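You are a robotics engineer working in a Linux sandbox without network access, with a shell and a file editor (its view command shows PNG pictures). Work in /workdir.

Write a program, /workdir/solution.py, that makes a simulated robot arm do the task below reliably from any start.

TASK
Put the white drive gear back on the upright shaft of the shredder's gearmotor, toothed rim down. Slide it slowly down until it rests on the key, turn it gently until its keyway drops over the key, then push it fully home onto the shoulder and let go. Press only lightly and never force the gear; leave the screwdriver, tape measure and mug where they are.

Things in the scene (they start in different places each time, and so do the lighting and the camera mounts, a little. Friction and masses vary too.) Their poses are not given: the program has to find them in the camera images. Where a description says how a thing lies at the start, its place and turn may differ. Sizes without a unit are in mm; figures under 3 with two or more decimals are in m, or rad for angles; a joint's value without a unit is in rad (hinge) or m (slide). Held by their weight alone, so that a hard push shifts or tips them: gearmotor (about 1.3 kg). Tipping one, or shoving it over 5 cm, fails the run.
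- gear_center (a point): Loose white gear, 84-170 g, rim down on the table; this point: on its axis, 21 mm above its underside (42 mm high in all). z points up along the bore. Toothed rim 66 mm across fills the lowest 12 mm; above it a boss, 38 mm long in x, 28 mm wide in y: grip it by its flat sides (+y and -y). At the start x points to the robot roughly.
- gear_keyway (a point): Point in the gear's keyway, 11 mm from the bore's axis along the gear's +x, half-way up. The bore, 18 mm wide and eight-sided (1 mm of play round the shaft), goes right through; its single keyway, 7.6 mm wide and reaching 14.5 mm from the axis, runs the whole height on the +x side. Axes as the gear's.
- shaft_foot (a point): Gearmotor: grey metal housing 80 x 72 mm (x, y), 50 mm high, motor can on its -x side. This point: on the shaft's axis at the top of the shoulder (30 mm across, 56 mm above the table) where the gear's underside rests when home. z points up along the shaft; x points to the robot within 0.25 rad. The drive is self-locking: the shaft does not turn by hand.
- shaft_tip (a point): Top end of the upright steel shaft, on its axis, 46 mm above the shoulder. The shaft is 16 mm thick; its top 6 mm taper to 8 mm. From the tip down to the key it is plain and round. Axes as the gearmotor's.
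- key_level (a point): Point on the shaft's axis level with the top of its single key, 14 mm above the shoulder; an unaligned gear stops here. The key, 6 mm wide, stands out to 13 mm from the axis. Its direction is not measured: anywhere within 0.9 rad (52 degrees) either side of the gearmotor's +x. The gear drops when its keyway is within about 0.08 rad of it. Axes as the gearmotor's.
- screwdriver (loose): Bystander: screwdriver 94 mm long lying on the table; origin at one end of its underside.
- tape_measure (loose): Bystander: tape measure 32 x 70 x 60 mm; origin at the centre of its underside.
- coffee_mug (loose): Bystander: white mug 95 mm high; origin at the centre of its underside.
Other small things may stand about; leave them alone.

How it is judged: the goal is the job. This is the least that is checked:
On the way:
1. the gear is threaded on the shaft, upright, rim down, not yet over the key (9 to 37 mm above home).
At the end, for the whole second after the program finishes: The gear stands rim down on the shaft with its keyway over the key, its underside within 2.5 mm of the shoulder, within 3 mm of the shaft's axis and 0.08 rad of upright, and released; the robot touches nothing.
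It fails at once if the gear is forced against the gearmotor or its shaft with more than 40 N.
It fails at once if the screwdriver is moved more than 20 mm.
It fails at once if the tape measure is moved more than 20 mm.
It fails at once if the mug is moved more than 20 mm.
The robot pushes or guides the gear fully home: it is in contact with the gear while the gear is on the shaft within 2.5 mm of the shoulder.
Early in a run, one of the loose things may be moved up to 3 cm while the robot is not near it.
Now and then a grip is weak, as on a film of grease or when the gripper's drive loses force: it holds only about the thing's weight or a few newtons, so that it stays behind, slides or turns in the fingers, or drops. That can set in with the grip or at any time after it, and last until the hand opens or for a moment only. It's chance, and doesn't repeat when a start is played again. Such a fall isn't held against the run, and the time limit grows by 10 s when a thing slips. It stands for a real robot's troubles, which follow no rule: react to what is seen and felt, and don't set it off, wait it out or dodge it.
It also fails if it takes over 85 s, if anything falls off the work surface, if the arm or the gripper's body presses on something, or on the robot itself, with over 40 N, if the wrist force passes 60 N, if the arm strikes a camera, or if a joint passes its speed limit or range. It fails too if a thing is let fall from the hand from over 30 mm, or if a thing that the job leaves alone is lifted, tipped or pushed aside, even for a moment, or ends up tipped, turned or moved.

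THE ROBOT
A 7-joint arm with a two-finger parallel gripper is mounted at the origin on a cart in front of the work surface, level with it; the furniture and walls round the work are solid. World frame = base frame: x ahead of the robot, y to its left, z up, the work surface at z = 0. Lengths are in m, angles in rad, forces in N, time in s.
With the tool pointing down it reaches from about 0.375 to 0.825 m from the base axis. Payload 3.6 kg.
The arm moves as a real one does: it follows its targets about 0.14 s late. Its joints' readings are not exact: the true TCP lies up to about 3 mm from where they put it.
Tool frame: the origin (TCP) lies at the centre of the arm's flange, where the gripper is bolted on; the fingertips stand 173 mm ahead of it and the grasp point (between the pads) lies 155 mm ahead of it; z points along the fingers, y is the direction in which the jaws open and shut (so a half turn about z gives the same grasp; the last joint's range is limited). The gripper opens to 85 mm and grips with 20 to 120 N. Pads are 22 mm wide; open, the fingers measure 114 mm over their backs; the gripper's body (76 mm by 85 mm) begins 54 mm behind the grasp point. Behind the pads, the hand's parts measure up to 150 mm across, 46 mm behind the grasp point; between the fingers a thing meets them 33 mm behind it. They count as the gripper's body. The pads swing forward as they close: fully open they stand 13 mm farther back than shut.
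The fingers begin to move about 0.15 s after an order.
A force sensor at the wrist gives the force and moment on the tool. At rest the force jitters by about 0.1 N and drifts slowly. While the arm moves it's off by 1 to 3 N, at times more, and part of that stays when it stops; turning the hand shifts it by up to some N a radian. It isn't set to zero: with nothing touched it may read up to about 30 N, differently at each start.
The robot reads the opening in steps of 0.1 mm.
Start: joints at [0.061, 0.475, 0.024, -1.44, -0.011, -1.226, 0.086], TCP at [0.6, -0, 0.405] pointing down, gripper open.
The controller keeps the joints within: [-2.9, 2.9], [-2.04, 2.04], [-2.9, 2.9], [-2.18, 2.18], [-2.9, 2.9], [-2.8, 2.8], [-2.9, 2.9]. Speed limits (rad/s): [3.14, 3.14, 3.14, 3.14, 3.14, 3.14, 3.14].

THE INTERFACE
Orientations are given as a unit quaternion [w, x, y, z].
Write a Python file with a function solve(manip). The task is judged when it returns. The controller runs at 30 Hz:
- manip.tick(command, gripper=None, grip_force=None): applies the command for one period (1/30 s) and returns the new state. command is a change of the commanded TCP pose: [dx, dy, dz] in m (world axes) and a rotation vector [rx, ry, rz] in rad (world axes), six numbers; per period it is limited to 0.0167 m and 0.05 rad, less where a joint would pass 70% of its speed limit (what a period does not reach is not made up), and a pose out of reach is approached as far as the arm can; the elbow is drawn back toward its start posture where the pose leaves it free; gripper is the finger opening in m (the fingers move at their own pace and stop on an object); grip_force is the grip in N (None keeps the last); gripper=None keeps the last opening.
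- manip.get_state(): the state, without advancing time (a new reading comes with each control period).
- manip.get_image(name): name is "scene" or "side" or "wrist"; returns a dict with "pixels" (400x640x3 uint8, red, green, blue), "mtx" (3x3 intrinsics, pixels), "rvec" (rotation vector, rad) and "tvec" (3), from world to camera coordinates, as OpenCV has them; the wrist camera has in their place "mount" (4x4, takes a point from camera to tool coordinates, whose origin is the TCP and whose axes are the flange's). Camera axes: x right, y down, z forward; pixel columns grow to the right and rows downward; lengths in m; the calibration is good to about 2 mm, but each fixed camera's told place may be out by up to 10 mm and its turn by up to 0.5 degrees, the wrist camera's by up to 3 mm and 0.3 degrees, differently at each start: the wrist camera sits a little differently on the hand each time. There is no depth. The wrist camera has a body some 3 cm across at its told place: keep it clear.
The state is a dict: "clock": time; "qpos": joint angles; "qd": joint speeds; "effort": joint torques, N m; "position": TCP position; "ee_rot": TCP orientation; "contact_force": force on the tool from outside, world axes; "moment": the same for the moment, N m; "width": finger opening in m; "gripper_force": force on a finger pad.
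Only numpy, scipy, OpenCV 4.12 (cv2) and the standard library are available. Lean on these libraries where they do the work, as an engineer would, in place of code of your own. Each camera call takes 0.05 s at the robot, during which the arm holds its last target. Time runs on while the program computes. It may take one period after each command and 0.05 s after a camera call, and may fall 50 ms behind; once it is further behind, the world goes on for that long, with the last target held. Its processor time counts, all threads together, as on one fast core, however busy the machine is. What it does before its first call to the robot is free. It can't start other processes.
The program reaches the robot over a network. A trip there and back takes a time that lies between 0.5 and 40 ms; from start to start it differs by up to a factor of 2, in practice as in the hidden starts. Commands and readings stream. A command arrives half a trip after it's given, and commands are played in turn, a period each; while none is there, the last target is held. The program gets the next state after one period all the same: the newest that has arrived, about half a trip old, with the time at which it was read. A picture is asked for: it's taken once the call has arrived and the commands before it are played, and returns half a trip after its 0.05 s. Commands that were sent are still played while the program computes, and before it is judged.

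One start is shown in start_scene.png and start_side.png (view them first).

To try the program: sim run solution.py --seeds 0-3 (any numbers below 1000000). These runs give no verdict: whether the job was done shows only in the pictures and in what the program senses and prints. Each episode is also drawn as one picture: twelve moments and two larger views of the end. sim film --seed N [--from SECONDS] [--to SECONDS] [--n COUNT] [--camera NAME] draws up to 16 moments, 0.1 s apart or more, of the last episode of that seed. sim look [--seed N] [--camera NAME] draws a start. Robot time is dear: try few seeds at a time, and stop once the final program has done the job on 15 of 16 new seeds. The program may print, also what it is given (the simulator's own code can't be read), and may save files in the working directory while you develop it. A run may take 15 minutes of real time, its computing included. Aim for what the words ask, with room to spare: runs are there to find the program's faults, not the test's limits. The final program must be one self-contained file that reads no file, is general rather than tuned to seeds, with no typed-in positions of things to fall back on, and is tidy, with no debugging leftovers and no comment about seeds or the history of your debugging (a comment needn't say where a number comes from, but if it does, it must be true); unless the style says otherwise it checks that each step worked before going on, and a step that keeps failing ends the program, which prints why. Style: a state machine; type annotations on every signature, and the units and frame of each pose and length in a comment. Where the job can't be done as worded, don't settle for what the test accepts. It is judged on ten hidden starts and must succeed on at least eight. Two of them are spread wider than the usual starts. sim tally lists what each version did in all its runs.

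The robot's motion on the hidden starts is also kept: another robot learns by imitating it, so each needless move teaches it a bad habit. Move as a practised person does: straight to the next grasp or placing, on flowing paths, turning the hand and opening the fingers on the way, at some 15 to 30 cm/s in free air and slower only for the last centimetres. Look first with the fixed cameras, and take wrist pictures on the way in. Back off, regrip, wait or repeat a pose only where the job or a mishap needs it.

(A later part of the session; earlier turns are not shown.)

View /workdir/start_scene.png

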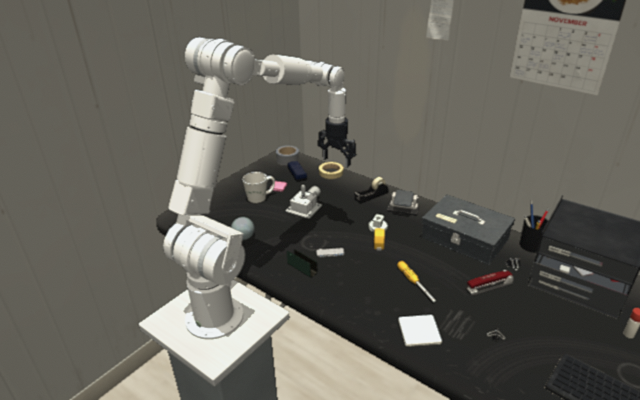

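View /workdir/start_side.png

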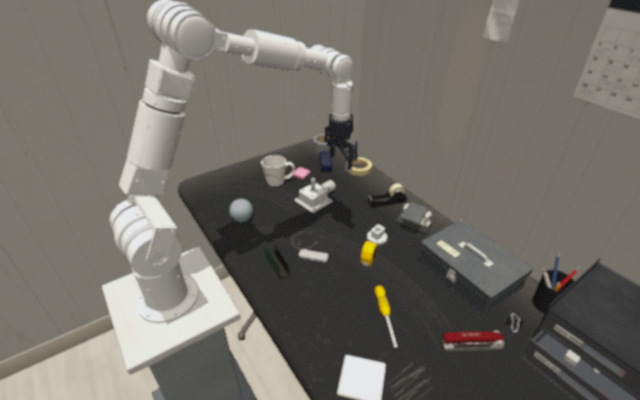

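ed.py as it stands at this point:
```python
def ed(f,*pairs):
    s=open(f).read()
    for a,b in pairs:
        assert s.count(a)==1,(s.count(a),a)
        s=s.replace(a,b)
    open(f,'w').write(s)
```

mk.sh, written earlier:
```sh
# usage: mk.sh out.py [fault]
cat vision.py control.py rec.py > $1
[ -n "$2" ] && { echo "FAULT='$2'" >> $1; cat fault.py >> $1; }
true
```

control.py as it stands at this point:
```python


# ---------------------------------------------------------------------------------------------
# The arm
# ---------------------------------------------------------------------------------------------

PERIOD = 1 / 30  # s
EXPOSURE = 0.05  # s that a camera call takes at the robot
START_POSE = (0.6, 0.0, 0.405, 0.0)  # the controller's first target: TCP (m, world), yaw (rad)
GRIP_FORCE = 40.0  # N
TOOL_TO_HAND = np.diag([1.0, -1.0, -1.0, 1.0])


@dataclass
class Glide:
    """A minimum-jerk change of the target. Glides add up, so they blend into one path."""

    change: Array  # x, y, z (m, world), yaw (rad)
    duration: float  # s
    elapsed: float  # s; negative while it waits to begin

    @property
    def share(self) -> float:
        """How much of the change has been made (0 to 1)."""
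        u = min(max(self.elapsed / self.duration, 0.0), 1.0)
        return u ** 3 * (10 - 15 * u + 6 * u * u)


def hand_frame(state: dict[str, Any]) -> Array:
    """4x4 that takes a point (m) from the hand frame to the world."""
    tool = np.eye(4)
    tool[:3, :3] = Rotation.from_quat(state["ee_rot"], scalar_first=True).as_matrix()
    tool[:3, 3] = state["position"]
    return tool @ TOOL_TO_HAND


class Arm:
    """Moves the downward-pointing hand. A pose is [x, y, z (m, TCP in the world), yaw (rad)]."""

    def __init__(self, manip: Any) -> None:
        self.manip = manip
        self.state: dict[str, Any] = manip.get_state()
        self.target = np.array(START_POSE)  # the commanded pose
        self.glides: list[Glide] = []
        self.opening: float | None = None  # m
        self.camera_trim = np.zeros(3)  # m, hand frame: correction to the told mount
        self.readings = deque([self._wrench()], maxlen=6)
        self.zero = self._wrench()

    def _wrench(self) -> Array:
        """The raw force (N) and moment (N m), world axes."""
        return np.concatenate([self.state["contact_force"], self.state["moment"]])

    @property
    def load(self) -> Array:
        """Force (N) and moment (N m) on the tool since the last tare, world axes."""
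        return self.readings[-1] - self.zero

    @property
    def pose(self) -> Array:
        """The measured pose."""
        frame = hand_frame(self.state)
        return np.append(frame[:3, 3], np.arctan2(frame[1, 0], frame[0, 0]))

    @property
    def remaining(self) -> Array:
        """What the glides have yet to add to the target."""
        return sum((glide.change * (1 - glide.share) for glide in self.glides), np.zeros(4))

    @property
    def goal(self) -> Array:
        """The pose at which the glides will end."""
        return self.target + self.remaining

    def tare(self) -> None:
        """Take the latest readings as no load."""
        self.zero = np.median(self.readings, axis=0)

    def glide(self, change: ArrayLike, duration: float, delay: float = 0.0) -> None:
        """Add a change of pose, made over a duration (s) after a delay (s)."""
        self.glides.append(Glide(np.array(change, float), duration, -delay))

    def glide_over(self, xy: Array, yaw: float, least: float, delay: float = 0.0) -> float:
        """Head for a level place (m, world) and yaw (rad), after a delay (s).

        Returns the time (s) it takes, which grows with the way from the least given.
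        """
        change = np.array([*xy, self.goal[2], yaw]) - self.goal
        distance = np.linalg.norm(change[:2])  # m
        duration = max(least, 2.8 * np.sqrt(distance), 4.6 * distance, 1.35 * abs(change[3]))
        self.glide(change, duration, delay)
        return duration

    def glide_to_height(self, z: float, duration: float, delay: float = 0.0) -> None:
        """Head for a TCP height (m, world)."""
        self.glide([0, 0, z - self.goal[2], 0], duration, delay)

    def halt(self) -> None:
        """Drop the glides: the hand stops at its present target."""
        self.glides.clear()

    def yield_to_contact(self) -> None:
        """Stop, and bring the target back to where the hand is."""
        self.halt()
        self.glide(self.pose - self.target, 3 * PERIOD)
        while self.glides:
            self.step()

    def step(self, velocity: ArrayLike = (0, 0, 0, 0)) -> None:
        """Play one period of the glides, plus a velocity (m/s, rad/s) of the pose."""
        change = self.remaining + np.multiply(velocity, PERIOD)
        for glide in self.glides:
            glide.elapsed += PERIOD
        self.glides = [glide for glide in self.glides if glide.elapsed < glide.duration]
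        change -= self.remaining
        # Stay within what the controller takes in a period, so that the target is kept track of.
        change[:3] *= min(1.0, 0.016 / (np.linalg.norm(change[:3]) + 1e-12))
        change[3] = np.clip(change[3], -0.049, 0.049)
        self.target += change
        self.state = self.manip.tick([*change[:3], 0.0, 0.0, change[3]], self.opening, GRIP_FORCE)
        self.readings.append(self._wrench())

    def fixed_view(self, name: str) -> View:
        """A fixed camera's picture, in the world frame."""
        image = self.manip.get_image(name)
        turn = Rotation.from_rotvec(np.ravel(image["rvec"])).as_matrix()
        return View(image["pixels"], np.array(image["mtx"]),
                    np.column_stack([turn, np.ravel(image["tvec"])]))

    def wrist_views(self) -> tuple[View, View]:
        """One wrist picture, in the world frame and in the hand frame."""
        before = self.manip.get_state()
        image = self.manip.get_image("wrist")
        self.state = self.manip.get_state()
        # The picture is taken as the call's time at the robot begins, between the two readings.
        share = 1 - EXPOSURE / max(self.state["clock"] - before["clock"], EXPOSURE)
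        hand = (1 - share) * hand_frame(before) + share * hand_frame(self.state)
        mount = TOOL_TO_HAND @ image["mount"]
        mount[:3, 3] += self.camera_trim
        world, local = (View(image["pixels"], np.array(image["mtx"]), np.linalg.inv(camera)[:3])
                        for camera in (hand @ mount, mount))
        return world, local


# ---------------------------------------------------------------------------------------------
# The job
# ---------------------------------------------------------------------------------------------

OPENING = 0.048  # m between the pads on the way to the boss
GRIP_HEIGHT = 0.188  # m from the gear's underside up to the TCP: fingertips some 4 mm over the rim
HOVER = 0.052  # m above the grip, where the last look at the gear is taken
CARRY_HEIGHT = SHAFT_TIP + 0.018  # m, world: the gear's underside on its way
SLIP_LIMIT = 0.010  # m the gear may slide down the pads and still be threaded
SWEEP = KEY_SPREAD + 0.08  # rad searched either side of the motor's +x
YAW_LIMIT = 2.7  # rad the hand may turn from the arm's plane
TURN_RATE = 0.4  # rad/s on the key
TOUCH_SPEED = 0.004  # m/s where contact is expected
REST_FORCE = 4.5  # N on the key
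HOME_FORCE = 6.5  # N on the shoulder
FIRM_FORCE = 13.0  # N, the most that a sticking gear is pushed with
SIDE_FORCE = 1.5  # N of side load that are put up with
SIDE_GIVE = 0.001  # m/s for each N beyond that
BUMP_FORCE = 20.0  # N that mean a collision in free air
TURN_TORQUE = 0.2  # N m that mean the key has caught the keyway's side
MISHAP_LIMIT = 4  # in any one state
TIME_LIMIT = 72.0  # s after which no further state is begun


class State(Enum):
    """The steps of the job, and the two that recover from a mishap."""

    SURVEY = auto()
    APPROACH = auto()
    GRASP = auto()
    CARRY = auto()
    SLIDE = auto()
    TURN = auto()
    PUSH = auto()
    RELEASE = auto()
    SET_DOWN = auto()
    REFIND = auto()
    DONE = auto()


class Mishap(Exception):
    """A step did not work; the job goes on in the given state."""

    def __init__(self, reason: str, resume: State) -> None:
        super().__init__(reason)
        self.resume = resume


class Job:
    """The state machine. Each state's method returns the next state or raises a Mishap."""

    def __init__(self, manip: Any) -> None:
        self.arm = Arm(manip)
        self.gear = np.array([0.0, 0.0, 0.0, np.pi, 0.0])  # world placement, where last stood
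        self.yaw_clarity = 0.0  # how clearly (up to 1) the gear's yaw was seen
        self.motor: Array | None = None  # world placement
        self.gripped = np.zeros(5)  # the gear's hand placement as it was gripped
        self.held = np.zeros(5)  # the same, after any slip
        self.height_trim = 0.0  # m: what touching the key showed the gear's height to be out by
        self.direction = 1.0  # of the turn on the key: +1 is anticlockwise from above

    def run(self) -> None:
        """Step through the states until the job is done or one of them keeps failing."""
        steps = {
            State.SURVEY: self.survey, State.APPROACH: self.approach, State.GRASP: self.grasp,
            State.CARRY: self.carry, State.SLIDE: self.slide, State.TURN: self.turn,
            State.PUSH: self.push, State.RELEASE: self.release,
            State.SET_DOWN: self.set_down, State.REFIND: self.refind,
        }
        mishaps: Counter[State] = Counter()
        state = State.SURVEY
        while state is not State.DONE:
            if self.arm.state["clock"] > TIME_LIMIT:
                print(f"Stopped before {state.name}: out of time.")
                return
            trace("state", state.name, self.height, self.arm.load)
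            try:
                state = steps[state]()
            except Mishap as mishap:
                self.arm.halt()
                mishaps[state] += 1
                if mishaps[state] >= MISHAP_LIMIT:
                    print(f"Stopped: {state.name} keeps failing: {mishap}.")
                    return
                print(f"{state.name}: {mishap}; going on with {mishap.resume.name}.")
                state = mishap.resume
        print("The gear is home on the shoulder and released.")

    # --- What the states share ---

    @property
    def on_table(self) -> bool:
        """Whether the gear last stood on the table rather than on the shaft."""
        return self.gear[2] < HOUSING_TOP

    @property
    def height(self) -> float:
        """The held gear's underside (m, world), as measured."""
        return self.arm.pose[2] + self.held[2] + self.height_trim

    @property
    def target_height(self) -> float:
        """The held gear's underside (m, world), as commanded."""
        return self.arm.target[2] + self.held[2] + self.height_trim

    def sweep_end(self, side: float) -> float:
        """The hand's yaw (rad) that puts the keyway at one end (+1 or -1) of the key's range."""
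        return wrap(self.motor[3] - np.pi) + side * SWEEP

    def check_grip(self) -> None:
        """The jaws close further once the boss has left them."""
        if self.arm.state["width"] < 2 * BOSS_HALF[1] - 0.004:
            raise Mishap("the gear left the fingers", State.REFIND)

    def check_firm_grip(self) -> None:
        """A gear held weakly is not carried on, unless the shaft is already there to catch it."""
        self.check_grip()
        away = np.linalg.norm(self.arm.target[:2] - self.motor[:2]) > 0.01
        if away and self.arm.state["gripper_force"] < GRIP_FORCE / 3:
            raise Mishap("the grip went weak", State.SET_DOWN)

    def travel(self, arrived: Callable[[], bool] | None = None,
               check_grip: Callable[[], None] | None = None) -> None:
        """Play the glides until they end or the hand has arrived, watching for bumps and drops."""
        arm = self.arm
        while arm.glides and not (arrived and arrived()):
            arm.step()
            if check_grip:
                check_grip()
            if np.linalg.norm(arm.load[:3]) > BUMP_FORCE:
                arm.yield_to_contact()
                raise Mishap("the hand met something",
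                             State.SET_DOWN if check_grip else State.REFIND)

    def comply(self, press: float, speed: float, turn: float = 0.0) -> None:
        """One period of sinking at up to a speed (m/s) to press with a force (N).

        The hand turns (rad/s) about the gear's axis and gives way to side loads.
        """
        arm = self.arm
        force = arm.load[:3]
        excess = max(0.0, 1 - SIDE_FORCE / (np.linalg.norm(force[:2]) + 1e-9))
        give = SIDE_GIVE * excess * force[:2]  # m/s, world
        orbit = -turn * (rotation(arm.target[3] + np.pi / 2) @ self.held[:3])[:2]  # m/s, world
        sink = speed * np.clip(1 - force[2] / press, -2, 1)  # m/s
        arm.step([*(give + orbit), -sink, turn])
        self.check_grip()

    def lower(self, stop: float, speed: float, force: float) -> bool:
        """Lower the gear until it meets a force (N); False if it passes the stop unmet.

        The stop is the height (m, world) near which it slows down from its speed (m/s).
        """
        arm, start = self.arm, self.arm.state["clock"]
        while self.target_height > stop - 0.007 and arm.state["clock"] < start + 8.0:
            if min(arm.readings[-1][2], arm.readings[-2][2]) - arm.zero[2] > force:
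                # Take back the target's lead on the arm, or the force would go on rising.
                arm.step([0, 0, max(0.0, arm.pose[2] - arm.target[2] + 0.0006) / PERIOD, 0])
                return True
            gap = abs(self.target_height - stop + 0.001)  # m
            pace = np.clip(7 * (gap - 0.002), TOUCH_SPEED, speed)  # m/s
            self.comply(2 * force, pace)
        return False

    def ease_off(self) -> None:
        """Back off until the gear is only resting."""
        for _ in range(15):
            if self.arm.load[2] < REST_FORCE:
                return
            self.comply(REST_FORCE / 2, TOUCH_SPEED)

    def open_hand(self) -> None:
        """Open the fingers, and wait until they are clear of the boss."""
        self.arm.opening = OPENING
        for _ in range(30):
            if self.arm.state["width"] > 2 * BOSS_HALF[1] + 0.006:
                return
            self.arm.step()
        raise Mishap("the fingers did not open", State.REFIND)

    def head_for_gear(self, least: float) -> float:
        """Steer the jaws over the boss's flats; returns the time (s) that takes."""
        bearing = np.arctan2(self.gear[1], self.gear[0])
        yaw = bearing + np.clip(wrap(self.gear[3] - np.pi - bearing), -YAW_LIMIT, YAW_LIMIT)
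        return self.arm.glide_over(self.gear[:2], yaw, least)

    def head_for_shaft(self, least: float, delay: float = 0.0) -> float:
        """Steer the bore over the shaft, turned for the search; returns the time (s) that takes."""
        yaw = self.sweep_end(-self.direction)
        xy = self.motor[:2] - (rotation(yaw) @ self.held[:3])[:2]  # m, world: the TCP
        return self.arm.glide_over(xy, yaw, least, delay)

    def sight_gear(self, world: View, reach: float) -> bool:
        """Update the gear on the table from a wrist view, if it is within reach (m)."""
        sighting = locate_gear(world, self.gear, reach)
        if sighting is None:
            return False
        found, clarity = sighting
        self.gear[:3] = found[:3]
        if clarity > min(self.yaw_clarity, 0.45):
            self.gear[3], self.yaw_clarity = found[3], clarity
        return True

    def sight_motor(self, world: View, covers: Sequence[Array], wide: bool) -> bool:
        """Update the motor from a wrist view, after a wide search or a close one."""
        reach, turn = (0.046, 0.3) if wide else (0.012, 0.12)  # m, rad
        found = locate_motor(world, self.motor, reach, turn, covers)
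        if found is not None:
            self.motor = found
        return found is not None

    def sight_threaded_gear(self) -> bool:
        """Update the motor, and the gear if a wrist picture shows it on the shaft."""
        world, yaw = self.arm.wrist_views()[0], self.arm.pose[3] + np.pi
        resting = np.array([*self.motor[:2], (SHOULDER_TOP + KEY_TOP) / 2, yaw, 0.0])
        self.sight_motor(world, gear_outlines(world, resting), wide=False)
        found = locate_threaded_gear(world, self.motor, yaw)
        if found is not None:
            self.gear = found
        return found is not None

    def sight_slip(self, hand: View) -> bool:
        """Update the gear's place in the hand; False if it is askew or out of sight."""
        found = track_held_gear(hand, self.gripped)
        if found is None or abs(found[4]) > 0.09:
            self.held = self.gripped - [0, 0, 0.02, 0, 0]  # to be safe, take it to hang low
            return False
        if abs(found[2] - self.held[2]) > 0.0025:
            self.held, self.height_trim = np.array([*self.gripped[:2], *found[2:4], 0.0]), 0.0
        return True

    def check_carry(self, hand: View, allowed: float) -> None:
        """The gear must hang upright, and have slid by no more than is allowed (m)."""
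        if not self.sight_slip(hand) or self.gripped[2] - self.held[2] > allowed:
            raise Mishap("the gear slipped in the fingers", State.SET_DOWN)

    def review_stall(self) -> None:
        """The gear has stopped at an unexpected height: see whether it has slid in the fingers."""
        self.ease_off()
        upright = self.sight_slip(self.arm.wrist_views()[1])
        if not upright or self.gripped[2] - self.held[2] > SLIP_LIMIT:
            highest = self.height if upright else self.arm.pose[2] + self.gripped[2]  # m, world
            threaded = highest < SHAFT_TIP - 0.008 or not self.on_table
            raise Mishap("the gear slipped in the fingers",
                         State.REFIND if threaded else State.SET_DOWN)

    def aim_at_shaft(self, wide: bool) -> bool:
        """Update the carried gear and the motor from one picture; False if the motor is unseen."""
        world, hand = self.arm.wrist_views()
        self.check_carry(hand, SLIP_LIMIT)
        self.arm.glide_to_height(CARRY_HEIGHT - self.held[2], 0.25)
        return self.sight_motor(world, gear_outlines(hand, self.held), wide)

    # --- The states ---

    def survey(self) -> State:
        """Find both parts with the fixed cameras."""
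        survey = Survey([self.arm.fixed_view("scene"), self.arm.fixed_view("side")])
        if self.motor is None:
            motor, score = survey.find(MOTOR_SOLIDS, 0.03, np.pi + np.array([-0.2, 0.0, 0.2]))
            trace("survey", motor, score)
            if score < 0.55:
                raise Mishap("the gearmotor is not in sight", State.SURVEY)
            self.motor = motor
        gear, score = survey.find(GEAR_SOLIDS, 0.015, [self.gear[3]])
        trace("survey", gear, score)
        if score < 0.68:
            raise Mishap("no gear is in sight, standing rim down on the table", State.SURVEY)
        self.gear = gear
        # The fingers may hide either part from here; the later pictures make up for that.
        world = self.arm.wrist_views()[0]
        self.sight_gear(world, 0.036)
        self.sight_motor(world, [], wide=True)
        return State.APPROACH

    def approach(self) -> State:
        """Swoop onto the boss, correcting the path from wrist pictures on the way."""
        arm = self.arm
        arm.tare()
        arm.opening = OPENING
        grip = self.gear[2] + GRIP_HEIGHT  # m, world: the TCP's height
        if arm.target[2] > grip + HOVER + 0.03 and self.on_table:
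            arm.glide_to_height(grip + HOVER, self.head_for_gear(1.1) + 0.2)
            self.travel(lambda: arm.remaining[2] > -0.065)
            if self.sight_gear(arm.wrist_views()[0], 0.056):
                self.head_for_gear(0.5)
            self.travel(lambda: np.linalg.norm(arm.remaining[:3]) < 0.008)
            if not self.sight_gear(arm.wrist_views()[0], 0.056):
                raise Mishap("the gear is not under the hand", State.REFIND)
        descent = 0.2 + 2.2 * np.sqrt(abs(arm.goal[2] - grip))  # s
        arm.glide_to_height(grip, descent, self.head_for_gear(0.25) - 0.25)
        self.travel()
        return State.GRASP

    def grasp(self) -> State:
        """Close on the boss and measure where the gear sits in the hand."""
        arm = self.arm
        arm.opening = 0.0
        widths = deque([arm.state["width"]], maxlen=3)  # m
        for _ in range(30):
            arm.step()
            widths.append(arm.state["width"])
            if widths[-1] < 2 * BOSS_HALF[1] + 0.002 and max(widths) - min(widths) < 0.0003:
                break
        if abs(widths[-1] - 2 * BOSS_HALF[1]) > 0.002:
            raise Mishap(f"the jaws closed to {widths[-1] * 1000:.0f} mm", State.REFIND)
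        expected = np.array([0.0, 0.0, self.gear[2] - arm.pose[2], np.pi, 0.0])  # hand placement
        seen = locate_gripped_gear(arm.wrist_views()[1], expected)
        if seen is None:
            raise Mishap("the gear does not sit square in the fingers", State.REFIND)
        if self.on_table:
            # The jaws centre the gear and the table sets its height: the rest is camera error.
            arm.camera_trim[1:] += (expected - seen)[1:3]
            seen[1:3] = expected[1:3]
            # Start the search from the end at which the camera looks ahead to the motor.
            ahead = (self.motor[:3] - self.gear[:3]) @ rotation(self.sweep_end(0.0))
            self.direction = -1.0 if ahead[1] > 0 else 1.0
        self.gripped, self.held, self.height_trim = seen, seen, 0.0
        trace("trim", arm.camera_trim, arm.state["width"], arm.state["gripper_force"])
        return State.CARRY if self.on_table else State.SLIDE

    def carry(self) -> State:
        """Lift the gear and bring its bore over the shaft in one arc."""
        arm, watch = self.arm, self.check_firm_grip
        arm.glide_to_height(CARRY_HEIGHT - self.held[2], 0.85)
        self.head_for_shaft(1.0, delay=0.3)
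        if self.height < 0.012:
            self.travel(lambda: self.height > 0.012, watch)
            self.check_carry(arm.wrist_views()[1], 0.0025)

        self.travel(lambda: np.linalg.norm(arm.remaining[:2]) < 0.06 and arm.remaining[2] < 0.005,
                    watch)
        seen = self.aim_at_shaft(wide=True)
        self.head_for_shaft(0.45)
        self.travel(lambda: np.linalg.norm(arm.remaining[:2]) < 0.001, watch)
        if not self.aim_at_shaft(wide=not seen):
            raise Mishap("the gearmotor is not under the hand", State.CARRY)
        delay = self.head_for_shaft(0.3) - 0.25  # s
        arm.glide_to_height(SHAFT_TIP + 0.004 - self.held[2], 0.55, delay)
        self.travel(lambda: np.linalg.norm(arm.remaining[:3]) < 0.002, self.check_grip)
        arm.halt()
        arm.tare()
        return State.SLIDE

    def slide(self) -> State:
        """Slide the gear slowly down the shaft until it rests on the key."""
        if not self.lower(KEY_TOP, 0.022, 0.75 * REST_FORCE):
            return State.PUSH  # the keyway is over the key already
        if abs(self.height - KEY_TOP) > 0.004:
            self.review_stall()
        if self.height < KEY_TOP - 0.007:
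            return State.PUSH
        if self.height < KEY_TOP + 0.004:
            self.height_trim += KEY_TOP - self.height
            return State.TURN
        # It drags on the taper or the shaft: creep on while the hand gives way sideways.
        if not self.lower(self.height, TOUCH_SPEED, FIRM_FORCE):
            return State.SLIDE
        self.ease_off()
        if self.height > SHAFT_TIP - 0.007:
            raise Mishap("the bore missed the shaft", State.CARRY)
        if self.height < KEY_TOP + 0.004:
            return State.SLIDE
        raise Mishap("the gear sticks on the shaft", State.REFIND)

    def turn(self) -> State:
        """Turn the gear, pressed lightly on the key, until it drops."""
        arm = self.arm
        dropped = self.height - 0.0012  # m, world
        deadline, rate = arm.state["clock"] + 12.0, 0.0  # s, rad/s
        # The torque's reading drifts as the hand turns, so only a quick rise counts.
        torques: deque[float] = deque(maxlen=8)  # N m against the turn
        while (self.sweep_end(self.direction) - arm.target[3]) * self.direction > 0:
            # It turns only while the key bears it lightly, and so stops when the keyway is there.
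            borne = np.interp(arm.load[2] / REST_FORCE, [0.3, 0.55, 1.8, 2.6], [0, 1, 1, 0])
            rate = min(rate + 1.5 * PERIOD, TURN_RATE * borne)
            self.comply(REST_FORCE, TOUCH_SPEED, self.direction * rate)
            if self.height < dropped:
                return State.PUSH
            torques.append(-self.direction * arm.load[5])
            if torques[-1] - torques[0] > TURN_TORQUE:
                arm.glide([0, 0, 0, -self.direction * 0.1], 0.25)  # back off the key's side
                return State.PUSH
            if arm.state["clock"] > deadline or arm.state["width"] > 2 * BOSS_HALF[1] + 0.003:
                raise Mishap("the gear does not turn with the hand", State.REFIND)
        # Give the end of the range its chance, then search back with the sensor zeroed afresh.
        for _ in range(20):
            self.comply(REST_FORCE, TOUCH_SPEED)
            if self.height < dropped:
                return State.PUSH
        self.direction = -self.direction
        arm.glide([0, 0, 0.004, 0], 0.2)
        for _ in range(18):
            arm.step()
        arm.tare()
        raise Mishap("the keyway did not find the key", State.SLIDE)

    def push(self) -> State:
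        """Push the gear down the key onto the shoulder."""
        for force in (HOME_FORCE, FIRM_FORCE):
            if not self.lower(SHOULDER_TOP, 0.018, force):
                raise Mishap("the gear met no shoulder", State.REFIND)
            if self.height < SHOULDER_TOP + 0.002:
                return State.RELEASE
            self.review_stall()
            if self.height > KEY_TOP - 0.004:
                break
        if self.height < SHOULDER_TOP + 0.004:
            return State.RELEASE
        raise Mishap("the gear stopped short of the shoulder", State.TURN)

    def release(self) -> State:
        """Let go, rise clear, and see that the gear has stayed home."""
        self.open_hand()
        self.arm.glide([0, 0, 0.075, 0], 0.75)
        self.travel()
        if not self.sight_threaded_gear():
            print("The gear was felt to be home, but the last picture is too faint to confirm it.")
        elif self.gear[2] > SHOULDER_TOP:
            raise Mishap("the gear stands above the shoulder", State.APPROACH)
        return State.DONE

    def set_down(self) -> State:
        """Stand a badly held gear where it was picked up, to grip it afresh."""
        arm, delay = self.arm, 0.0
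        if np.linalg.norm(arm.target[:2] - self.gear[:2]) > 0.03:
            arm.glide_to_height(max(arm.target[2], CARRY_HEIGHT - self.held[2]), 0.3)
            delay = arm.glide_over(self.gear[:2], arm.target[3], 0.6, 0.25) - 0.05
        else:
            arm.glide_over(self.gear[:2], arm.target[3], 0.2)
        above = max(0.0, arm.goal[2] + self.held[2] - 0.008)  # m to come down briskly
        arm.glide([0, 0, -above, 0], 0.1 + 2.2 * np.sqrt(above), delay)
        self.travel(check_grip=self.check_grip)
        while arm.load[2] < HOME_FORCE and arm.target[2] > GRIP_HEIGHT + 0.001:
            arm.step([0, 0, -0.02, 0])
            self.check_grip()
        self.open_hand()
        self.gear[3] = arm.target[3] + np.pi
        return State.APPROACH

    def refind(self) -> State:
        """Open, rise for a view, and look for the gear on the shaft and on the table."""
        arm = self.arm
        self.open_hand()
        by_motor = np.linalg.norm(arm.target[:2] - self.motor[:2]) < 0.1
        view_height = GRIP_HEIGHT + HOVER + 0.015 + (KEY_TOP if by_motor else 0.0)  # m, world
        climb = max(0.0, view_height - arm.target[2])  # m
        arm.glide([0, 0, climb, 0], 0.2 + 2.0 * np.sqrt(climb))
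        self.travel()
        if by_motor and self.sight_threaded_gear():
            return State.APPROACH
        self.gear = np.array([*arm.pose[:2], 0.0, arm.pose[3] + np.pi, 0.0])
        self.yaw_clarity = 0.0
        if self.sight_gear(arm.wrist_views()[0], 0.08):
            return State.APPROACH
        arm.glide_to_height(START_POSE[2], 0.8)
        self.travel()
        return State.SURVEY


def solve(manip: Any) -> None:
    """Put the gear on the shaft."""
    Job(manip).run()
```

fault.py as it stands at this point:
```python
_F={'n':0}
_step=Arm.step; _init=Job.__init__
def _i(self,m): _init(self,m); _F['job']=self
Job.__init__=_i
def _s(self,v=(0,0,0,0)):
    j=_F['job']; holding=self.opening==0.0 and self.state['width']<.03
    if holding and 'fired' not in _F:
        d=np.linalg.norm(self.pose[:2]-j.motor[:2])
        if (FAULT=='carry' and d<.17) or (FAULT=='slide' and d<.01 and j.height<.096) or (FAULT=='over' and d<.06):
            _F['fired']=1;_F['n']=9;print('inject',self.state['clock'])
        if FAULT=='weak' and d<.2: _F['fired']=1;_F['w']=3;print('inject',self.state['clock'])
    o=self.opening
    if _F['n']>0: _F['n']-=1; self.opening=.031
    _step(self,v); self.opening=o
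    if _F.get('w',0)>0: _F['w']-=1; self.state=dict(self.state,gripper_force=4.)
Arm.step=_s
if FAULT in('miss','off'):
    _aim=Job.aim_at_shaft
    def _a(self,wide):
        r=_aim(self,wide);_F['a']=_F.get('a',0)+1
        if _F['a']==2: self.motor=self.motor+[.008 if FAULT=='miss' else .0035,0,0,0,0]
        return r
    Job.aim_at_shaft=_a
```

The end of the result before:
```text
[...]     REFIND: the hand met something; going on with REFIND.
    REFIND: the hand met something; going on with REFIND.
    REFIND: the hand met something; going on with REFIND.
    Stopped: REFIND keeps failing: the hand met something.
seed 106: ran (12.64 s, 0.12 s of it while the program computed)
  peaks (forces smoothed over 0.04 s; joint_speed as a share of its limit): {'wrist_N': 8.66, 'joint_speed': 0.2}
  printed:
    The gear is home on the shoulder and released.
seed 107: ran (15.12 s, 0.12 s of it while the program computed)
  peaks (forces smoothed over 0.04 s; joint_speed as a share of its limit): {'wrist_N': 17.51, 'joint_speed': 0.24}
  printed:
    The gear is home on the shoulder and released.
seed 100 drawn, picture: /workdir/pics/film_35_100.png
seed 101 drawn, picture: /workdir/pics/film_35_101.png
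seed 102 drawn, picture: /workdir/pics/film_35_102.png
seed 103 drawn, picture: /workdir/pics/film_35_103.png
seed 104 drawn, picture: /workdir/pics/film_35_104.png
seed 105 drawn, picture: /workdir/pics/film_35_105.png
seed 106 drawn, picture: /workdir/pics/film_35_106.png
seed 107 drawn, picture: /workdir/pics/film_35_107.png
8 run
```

```bash
cd /workdir; python3 - <<'E'
from ed import ed
s=open('control.py').read()
a=s.index("    def set_down(");b=s.index("    def refind(")
s=s[:a]+'''    def set_down(self) -> State:
        """Stand a badly held gear where it was picked up, to grip it afresh."""
        arm = self.arm
        if np.linalg.norm(arm.target[:2] - self.gear[:2]) > 0.03:
            arm.glide_to_height(max(arm.target[2], CARRY_HEIGHT - self.held[2]), 0.3)
            delay = arm.glide_over(self.gear[:2], arm.target[3], 0.6, 0.25) - 0.05  # s
        else:
            delay = arm.glide_over(self.gear[:2], arm.target[3], 0.2) - 0.2  # s
        self.sink_to(GRIP_HEIGHT + 0.035, delay)
        upright = self.sight_slip(arm.wrist_views()[1])
        self.sink_to(0.004 - self.held[2])
        lowest = -self.held[2] if upright else GRIP_HEIGHT  # m, world: the TCP's height
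        while arm.load[2] < HOME_FORCE and arm.target[2] > lowest + 0.001:
            arm.step([0, 0, -2 * TOUCH_SPEED, 0])
            self.check_grip()
        self.open_hand()
        self.gear[3] = arm.target[3] + np.pi
        return State.APPROACH

'''+s[b:]
open('control.py','w').write(s)
ed('control.py',
('''        arm = self.arm
        arm.tare()
        arm.opening = OPENING''','''        arm = self.arm
        arm.opening = OPENING'''),
('''        if by_motor and self.sight_threaded_gear():
''','''        if by_motor and self.sight_threaded_gear():
            arm.tare()
'''),
('''    def comply(''','''    def sink_to(self, z: float, delay: float = 0.0) -> None:
        """Bring the held gear down after a delay (s), if the TCP is above a height (m, world)."""
        drop = self.arm.goal[2] - z  # m
        if drop > 0:
            self.arm.glide([0, 0, -drop, 0], 0.1 + 2.2 * np.sqrt(drop), delay)
        self.travel(check_grip=self.check_grip)

    def comply('''))
ed('fault.py',("        if FAULT=='weak' and d<.2","        if FAULT=='lift' and self.target[2]>.2: _F['fired']=1;_F['n']=3;print('inject',self.state['clock'])\n        if FAULT=='weak' and d<.2"))
E
mv data/run_* old/; sh mk.sh dev.py; sim run dev.py --seeds 101,104 | cut -c1-150 | grep -v held;  sh mk.sh dev_lift.py lift; sim run dev_lift.py --seeds 105 | cut -c1-150; python3 show.py 0 $(ls data/run_* | head -2)
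```

View /workdir/pics/s.png

```text
seed 101: ran (14.59 s, 0.13 s of it while the program computed)
  peaks (forces smoothed over 0.04 s; joint_speed as a share of its limit): {'wrist_N': 24.92, 'joint_speed': 0.27}
  printed:
     0.00 p-1 state SURVEY 0.4043 [0.0, 0.0, 0.0, 0.0, 0.0, 0.0]
     0.00 p1 survey [0.532, 0.128, 0.0, 3.1416, 0.0] 0.8405
     0.00 p1 survey [0.664, -0.116, 0.0, 3.1416, 0.0] 0.8773
     0.00 p2 gear [0.665, -0.1195, 0.0, 3.5273, 0.0] 0.9456999897956848 0.7656999826431274
     0.00 p2 motor [0.5376, 0.1276, 0.0, 3.2019, 0.0] 0.9302999973297119 91
     0.00 p2 state APPROACH 0.4043 [0.0, 0.0, 0.0, 0.0, 0.0, 0.0]
     1.05 p3 gear [0.664, -0.1201, 0.0, 3.4888, 0.0] 0.9185000061988831 0.7473000288009644
     1.45 p4 gear [0.6637, -0.1217, 0.0, 3.5382, 0.0] 0.9061999917030334 0.6829000115394592
     2.25 p4 state GRASP 0.1907 [-1.5438, -0.5343, -0.3208, -0.0863, 0.0002, -0.3235]
     2.65 p5 gripped [0.0012, 0.001, -0.1876, 3.1416, 0.0] 0.9598000049591064
     2.65 p5 trim [0.0, -0.001, -0.0004] 0.0275 40.3308
     2.65 p5 state CARRY 0.0 [-1.0916, -1.3822, 6.4137, -0.2197, 0.0384, -0.3387]
     4.08 p7 motor [0.5388, 0.1258, 0.0, 3.1996, 0.0] 0.9315999746322632 95
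     4.52 p8 motor [0.5395, 0.1258, 0.0, 3.1928, 0.0] 0.8259999752044678 65
     5.05 p8 state SLIDE 0.1151 [0.4884, -0.5219, -0.2395, 0.0063, -0.0024, -0.0146]
     7.28 p8 state TURN 0.07 [2.3659, 3.2954, 6.3579, 0.6497, -0.4705, 0.0081]
    11.02 p8 state PUSH 0.0688 [2.1379, 1.7691, -0.6485, 0.2881, 0.0274, 0.8343]
    12.22 p8 state RELEASE 0.0562 [-5.2987, 0.6764, 17.9433, -0.0161, 1.3339, 0.8096]
    13.22 p9 motor [0.5393, 0.1291, 0.0, 3.1986, 0.0] 0.8766000270843506 61
    13.22 p9 threaded [0.5403, 0.1301, 0.058, 2.8228, 0.0] 0.5436999797821045
    The gear is home on the shoulder and released.
    /workdir/data/run_2229899_12.pkl
seed 104: ran (14.96 s, 0.15 s of it while the program computed)
  peaks (forces smoothed over 0.04 s; joint_speed as a share of its limit): {'wrist_N': 22.9, 'joint_speed': 0.19}
  printed:
     0.00 p-1 state SURVEY 0.4043 [0.0, 0.0, 0.0, 0.0, 0.0, 0.0]
     0.00 p1 survey [0.5, 0.196, 0.0, 2.9416, 0.0] 0.8606
     0.00 p1 survey [0.476, -0.164, 0.0, 3.1416, 0.0] 0.904
     0.00 p2 gear [0.4857, -0.1604, 0.0, 3.1233, 0.0] 0.9318000078201294 0.9546999931335449
     0.00 p2 motor [0.5087, 0.2022, 0.0, 2.9686, 0.0] 0.6581000089645386 90
     0.00 p2 state APPROACH 0.4043 [0.0, 0.0, 0.0, 0.0, 0.0, 0.0]
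     1.17 p3 gear [0.485, -0.1588, 0.0, 3.1407, 0.0] 0.8522999882698059 0.7444000244140625
     1.59 p4 gear [0.4834, -0.1601, 0.0, 3.1327, 0.0] 0.8762999773025513 0.5774000287055969
     2.39 p4 state GRASP 0.1908 [-0.4372, -0.141, -0.1356, 0.0111, 0.0094, 0.0009]
     2.79 p5 gripped [0.0006, 0.0019, -0.1872, 3.1416, 0.0] 0.8912000060081482
     2.79 p5 trim [0.0, -0.0019, -0.0007] 0.0274 40.9954
     2.79 p5 state CARRY 0.0 [0.1445, -0.5019, 7.2596, -0.0835, 0.1267, -0.0052]
     4.42 p7 motor [0.5021, 0.1806, 0.0, 2.9599, 0.0] 0.9283999800682068 106
     4.83 p8 motor [0.5028, 0.1803, 0.0, 2.9585, 0.0] 0.914900004863739 57
     5.35 p8 state SLIDE 0.1139 [0.2743, -0.1972, 0.0092, 0.0027, -0.0229, 0.0019]
     7.88 p8 state TURN 0.07 [0.4504, -0.1435, 4.9654, -0.0337, -0.0025, 0.0112]
    11.35 p8 state PUSH 0.0688 [-0.7872, 1.6547, 0.2192, 0.5978, 0.4012, 0.1521]
    12.58 p8 state RELEASE 0.0562 [-4.0269, 1.3938, 15.3868, 0.5432, 1.0829, 0.1504]
    13.58 p9 motor [0.503, 0.1813, 0.0, 2.9646, 0.0] 0.9136999845504761 69
    13.58 p9 threaded [0.503, 0.1813, 0.052, 2.6797, 0.0] 0.8134999871253967
    The gear is home on the shoulder and released.
    /workdir/data/run_2229923_2.pkl
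seed 101 drawn, picture: /workdir/pics/film_37_101.png
seed 104 drawn, picture: /workdir/pics/film_37_104.png
2 run
seed 105: ran (17.21 s, 0.12 s of it while the program computed)
  peaks (forces smoothed over 0.04 s; joint_speed as a share of its limit): {'wrist_N': 25.94, 'joint_speed': 0.19}
  printed:
     0.00 p-1 state SURVEY 0.4043 [0.0, 0.0, 0.0, 0.0, 0.0, 0.0]
     0.00 p1 survey [0.516, 0.104, 0.0, 3.1416, 0.0] 0.8179
     0.00 p1 survey [0.5, -0.144, 0.0, 3.1416, 0.0] 0.8559
     0.00 p2 gear [0.4981, -0.1507, 0.0, 3.1881, 0.0] 0.7422999739646912 0.8901000022888184
     0.00 p2 motor [0.5152, 0.0977, 0.0, 3.1572, 0.0] 0.9050999879837036 93
     0.00 p2 state APPROACH 0.4043 [0.0, 0.0, 0.0, 0.0, 0.0, 0.0]
     1.11 p3 gear [0.4964, -0.1501, 0.0, 3.1948, 0.0] 0.8763999938964844 0.5809999704360962
     1.54 p4 gear [0.4956, -0.1499, 0.0, 3.2308, 0.0] 0.9075999855995178 0.6173999905586243
     2.34 p4 state GRASP 0.1908 [-0.0913, -0.408, -0.1871, 0.0257, -0.0203, -0.0255]
     2.74 p5 gripped [0.0011, -0.0014, -0.1877, 3.1416, 0.0] 0.9818999767303467
     2.74 p5 trim [0.0, 0.0014, -0.0002] 0.0274 40.4681
     2.74 p5 state CARRY 0.0 [-0.1666, -0.6253, 3.1394, -0.0365, 0.0187, -0.0141]
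    inject 3.0417
     3.21 p6 held [0.0, 0.0, 0.0, 0.0, 0.0] 0.9860000014305115 0.9860000014305115
    CARRY: the grip went weak; going on with SET_DOWN.
     3.31 p6 state SET_DOWN 0.0376 [0.5322, -1.3885, 2.0022, 0.0138, -0.0151, -0.0258]
    SET_DOWN: the gear left the fingers; going on with REFIND.
     3.38 p6 state REFIND 0.0468 [-0.061, -0.0779, 1.0948, 0.037, -0.0171, -0.0189]
     4.17 p7 gear [0.4925, -0.1585, 0.0, 3.2012, 0.0] 0.8871999979019165 0.5861999988555908
     4.17 p7 state APPROACH 0.0662 [-0.3023, -0.28, 0.3863, 0.034, -0.0178, -0.0195]
     5.08 p7 state GRASP 0.0045 [0.0203, 0.1885, -0.5338, 0.0242, -0.0182, -0.0125]
     5.47 p8 gripped [0.0002, -0.0, -0.1882, 3.1416, 0.0] 0.9818000197410583
     5.47 p8 trim [0.0, 0.0014, -0.0003] 0.0274 41.1852
     5.47 p8 state CARRY -0.0 [0.0628, -0.247, 6.2701, 0.0561, 0.0459, -0.0224]
     5.94 p9 held [0.0, 0.0, 0.0, 0.0, 0.0] 0.984499990940094 0.984499990940094
     6.84 p10 held [0.0, 0.0, 0.0, 0.0, 0.0] 0.9739000201225281 0.9739000201225281
     6.84 p10 motor [0.5099, 0.0849, 0.0, 3.1608, 0.0] 0.9376000165939331 101
     7.28 p11 held [0.0, 0.0005, -0.0005, 0.0, 0.0] 0.9771000146865845 0.9754999876022339
     7.28 p11 motor [0.5111, 0.0834, 0.0, 3.1517, 0.0] 0.8992999792098999 63
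     7.81 p11 state SLIDE 0.1135 [-0.2522, -0.0766, -0.0285, 0.0056, -0.0246, 0.0015]
    10.18 p11 state TURN 0.07 [1.8016, 1.3663, 6.3491, 0.3066, -0.3152, 0.0013]
    13.61 p11 state PUSH 0.0687 [2.5026, 0.4615, 0.5622, -0.3771, 0.0806, 0.2213]
    14.84 p11 state RELEASE 0.0562 [-2.8584, -0.2514, 17.5895, -0.4983, 1.0059, 0.2109]
    15.84 p12 motor [0.5113, 0.084, 0.0, 3.1539, 0.0] 0.8310999870300293 70
    15.84 p12 threaded [0.5103, 0.084, 0.052, 2.9492, 0.0] 0.6520000100135803
    The gear is home on the shoulder and released.
    /workdir/data/run_2230235_5.pkl
seed 105 drawn, picture: /workdir/pics/film_38_105.png
1 run
```

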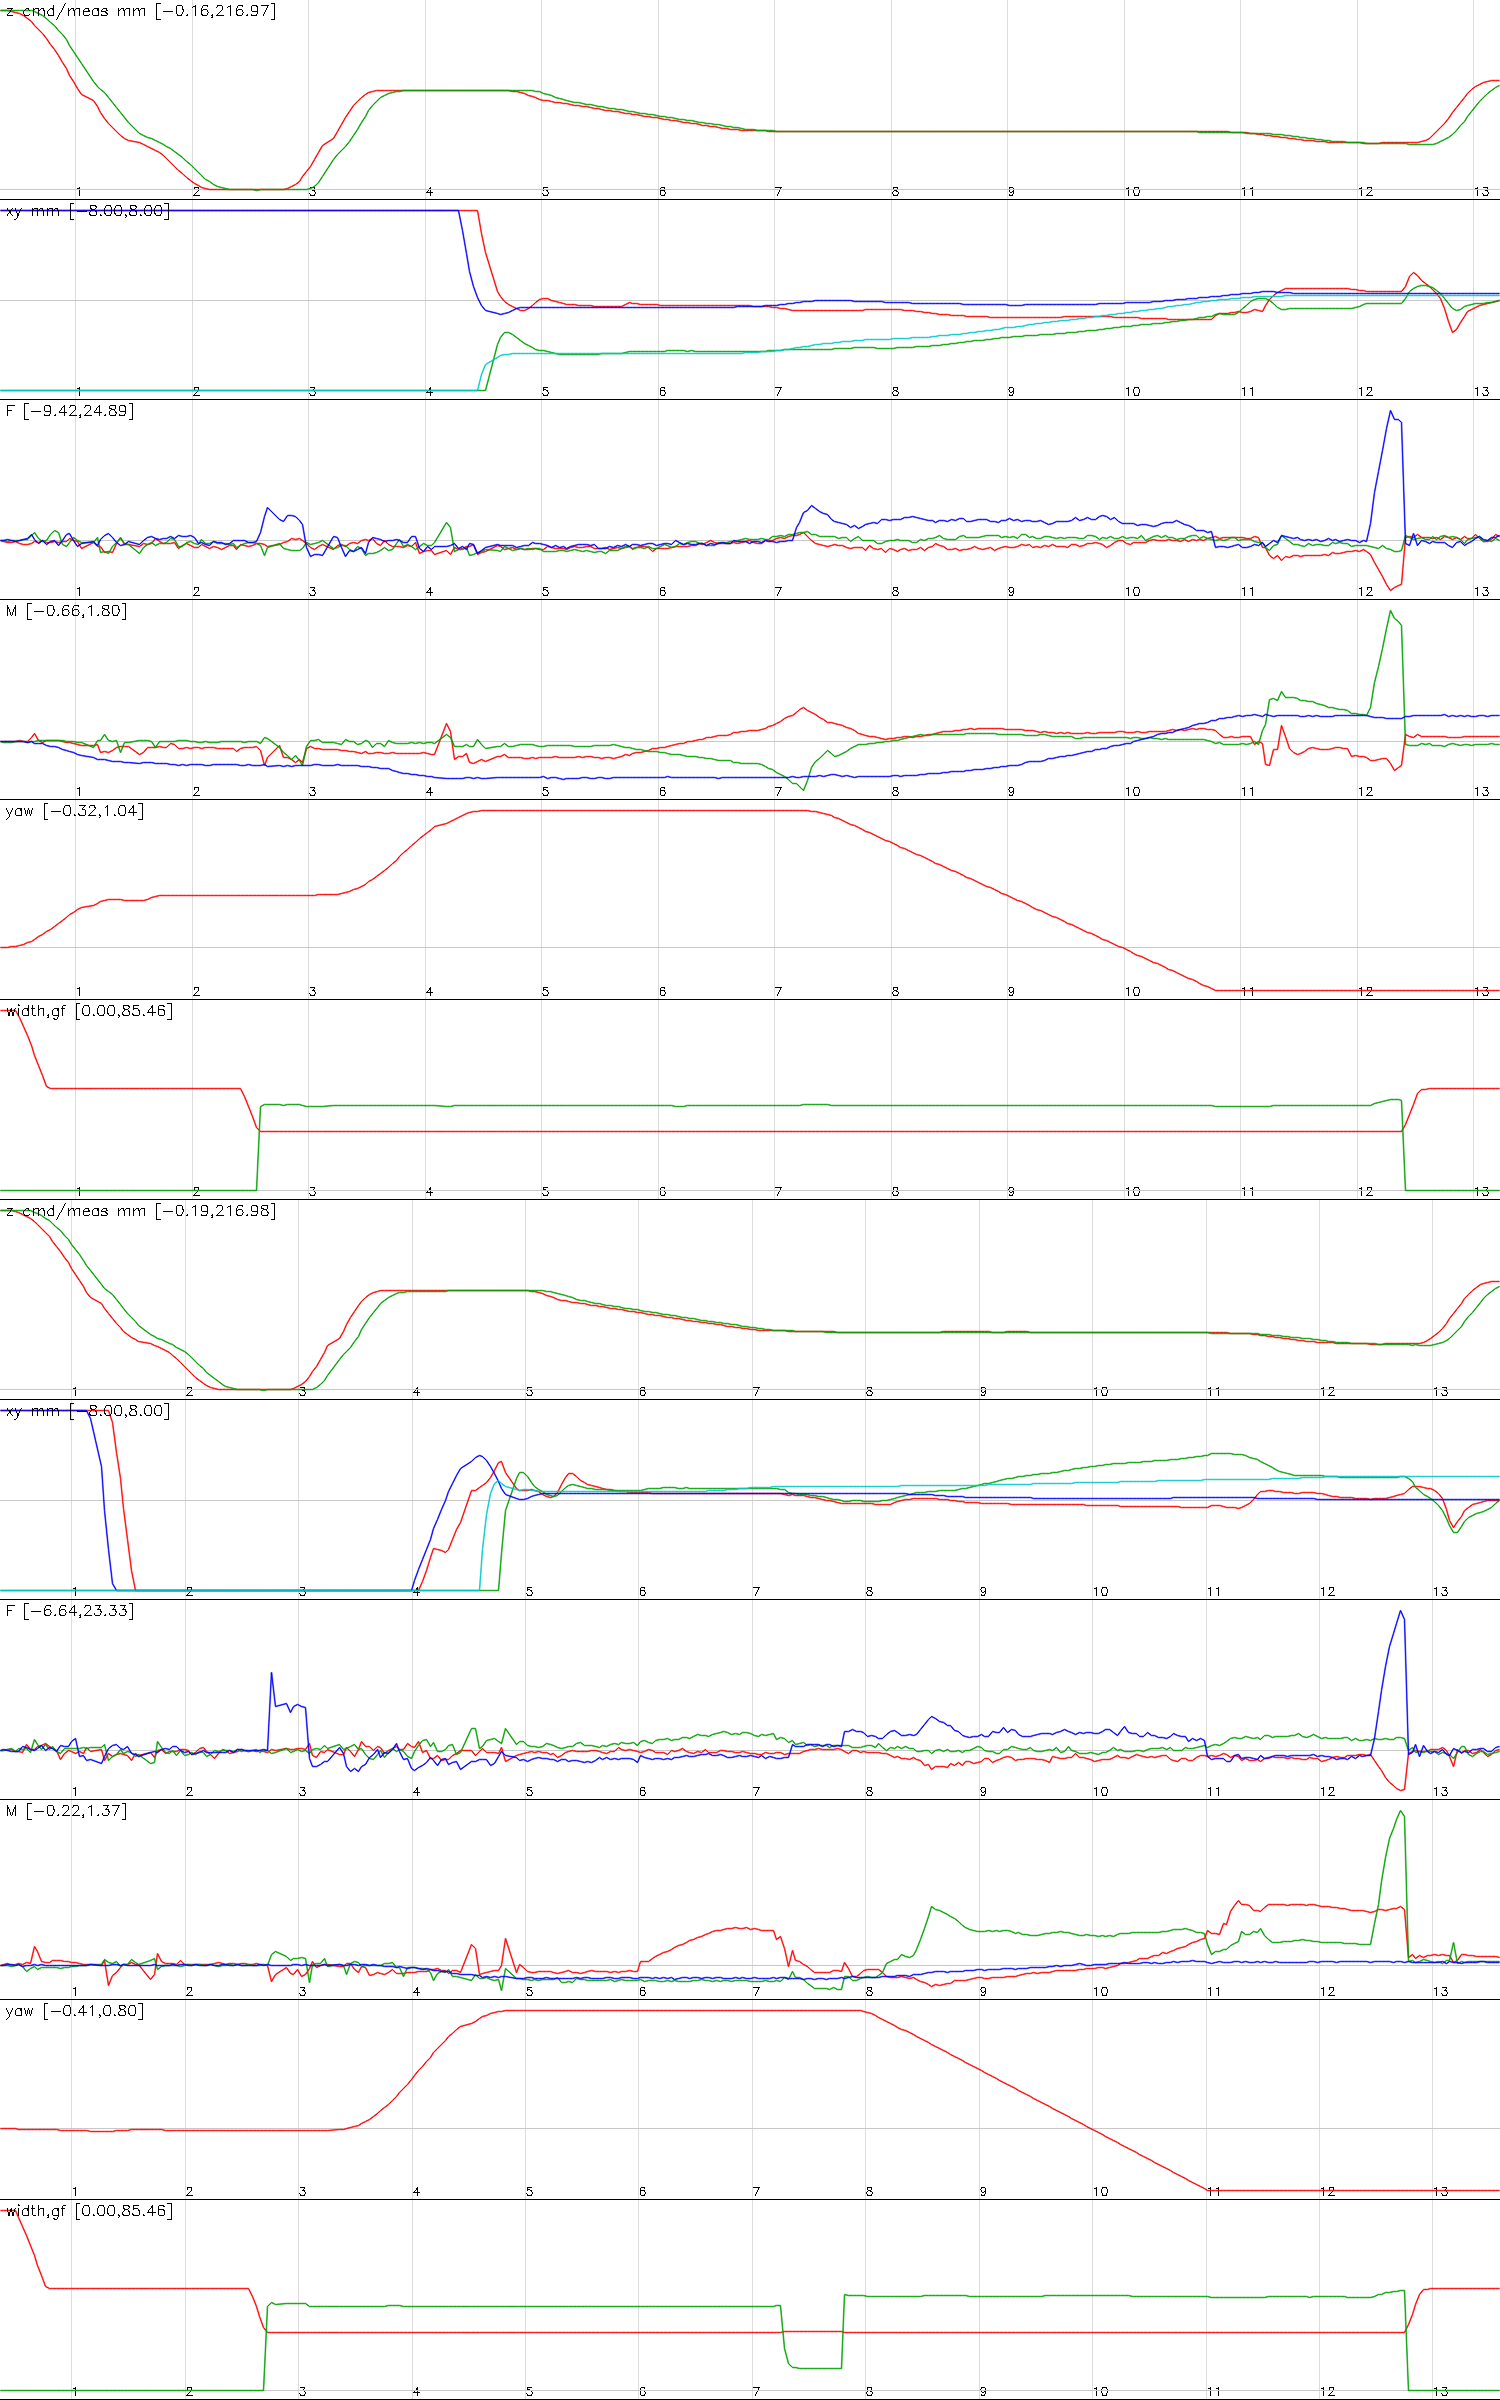

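```bash
cd /workdir; python3 - <<'E'
from ed import ed
ed('control.py',
("if min(arm.readings[-1][2], arm.readings[-2][2]) - arm.zero[2] > force:","if arm.load[2] > force:"),
("+ 0.0006) / PERIOD","+ 0.0008) / PERIOD"),
("gap = abs(self.target_height - stop + 0.001)","gap = abs(self.target_height - stop)"),
("7 * (gap - 0.002)","6 * (gap - 0.0015)"),
("TOUCH_SPEED = 0.004","TOUCH_SPEED = 0.003"),("HOME_FORCE = 6.5","HOME_FORCE = 6.0"),
("deque(maxlen=8)","deque(maxlen=7)"),("TURN_TORQUE = 0.2 ","TURN_TORQUE = 0.25 "),
("for _ in range(20):\n            self.comply(REST","for _ in range(25):\n            self.comply(REST"),
)
ed('fault.py',("        if FAULT=='weak' and d<.2","        if FAULT=='wlift' and self.target[2]>.2: _F['fired']=1;_F['w']=3;print('inject',self.state['clock'])\n        if FAULT=='weak' and d<.2"))
E
mv data/run_* old/; for x in wlift:105 weak:101; do f=${x%:*}; sh mk.sh dev_$f.py $f; sim run dev_$f.py --seeds ${x#*:} | cut -c1-150| grep -v 'motor\|gear \['; done
```

```text
seed 105: ran (17.24 s, 0.12 s of it while the program computed)
  peaks (forces smoothed over 0.04 s; joint_speed as a share of its limit): {'wrist_N': 22.31, 'joint_speed': 0.19}
  printed:
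     0.00 p-1 state SURVEY 0.4043 [0.0, 0.0, 0.0, 0.0, 0.0, 0.0]
     0.00 p1 survey [0.516, 0.104, 0.0, 3.1416, 0.0] 0.8179
     0.00 p1 survey [0.5, -0.144, 0.0, 3.1416, 0.0] 0.8559
     0.00 p2 state APPROACH 0.4043 [0.0, 0.0, 0.0, 0.0, 0.0, 0.0]
     2.33 p4 state GRASP 0.1908 [0.0031, -0.4233, -0.1692, 0.0277, -0.0218, -0.0186]
     2.73 p5 gripped [0.0011, -0.0014, -0.1877, 3.1416, 0.0] 0.9821000099182129
     2.73 p5 trim [0.0, 0.0014, -0.0002] 0.0274 40.4619
     2.73 p5 state CARRY 0.0 [-0.0775, -0.4037, 3.2426, -0.0383, 0.0194, -0.0135]
    inject 3.0333
    CARRY: the grip went weak; going on with SET_DOWN.
     3.07 p5 state SET_DOWN 0.0009 [-0.6782, -0.4585, -2.9692, 0.0307, -0.0117, -0.0173]
     3.30 p6 held [0.0, 0.0, 0.0, 0.0, 0.0] 0.9833999872207642 0.9833999872207642
     4.50 p6 state APPROACH 0.0008 [-0.2234, -0.3555, 0.177, 0.031, -0.0132, -0.019]
     4.77 p6 state GRASP 0.0003 [-0.0656, 0.0093, 0.1139, 0.0296, -0.0176, -0.0247]
     5.17 p7 gripped [0.0003, -0.0, -0.1879, 3.1416, 0.0] 0.9817000031471252
     5.17 p7 trim [0.0, 0.0014, -0.0001] 0.0274 40.781
     5.17 p7 state CARRY 0.0 [-0.1378, -0.1947, 6.7988, -0.0018, 0.0411, -0.0233]
     5.63 p8 held [0.0, 0.0, 0.0, 0.0, 0.0] 0.9843999743461609 0.9843999743461609
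     6.53 p9 held [0.0, 0.0, 0.0, 0.0, 0.0] 0.974399983882904 0.974399983882904
     6.93 p10 held [0.0, 0.0005, -0.0005, 0.0, 0.0] 0.9750000238418579 0.9733999967575073
     7.47 p10 state SLIDE 0.1133 [-0.1907, 0.0027, 0.3559, 0.007, -0.01, -0.0022]
     9.90 p10 state TURN 0.07 [0.0917, 0.4427, 3.7043, 0.0828, 0.0472, 0.0092]
    13.53 p10 state PUSH 0.0688 [2.6122, 0.2982, 0.0986, -0.5223, 0.0912, 0.2352]
    14.87 p10 state RELEASE 0.0562 [-2.1902, 0.1102, 13.0009, -0.5354, 0.8901, 0.2362]
    15.87 p11 threaded [0.5102, 0.0843, 0.052, 2.9416, 0.0] 0.6430000066757202
    The gear is home on the shoulder and released.
    /workdir/data/run_2230741_5.pkl
seed 105 drawn, picture: /workdir/pics/film_39_105.png
1 run
seed 101: ran (19.95 s, 0.13 s of it while the program computed)
  peaks (forces smoothed over 0.04 s; joint_speed as a share of its limit): {'wrist_N': 18.52, 'joint_speed': 0.27}
  printed:
     0.00 p-1 state SURVEY 0.4043 [0.0, 0.0, 0.0, 0.0, 0.0, 0.0]
     0.00 p1 survey [0.532, 0.128, 0.0, 3.1416, 0.0] 0.8405
     0.00 p1 survey [0.664, -0.116, 0.0, 3.1416, 0.0] 0.8773
     0.00 p2 state APPROACH 0.4043 [0.0, 0.0, 0.0, 0.0, 0.0, 0.0]
     2.25 p4 state GRASP 0.1907 [-1.5438, -0.5343, -0.3208, -0.0863, 0.0002, -0.3235]
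     2.65 p5 gripped [0.0012, 0.001, -0.1876, 3.1416, 0.0] 0.9598000049591064
     2.65 p5 trim [0.0, -0.001, -0.0004] 0.0275 40.3308
     2.65 p5 state CARRY 0.0 [-1.0916, -1.3822, 6.4137, -0.2197, 0.0384, -0.3387]
     3.12 p6 held [-0.0007, 0.0, 0.0005, 0.0, -0.025] 0.9779999852180481 0.9751999974250793
    inject 3.8167
    CARRY: the grip went weak; going on with SET_DOWN.
     3.85 p6 state SET_DOWN 0.1196 [-0.787, -0.8005, -0.2862, -0.1553, -0.0188, -0.4464]
     5.65 p7 held [-0.0007, 0.0, 0.0005, 0.0, -0.025] 0.9829000234603882 0.9822999835014343
     6.95 p7 state APPROACH 0.0007 [-1.2671, -1.2342, 0.2223, -0.1577, -0.022, -0.4789]
     7.25 p7 state GRASP -0.0001 [-1.3685, -1.1279, 0.4025, -0.163, -0.0218, -0.4691]
     7.65 p8 gripped [0.0019, 0.0, -0.1868, 3.1416, 0.0] 0.9570000171661377
     7.65 p8 trim [0.0, -0.001, -0.0011] 0.0275 39.9887
     7.65 p8 state CARRY 0.0 [-1.7386, -1.0793, 4.729, -0.1266, 0.0006, -0.4901]
     8.12 p9 held [-0.0007, 0.0, 0.0005, 0.0, -0.025] 0.9692000150680542 0.9653000235557556
     9.08 p10 held [0.0, 0.0, 0.0, 0.0, 0.0] 0.9817000031471252 0.9817000031471252
     9.52 p11 held [0.0, 0.0, 0.0, 0.0, 0.0] 0.9781000018119812 0.9781000018119812
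    10.05 p11 state SLIDE 0.1151 [-0.4388, 0.1046, -0.0734, 0.0002, -0.0001, 0.0002]
    12.62 p11 state TURN 0.07 [0.4255, 1.1027, 4.4221, 0.2424, -0.0683, 0.0078]
    16.32 p11 state PUSH 0.0687 [2.027, 2.2305, -0.2625, 0.2689, 0.014, 0.8205]
    17.58 p11 state RELEASE 0.0562 [-2.5985, 0.4991, 10.2504, -0.0304, 0.7925, 0.8026]
    18.58 p12 threaded [0.5397, 0.1299, 0.056, 2.7947, 0.0] 0.7020000219345093
    The gear is home on the shoulder and released.
    /workdir/data/run_2231050_12.pkl
seed 101 drawn, picture: /workdir/pics/film_40_101.png
1 run
```

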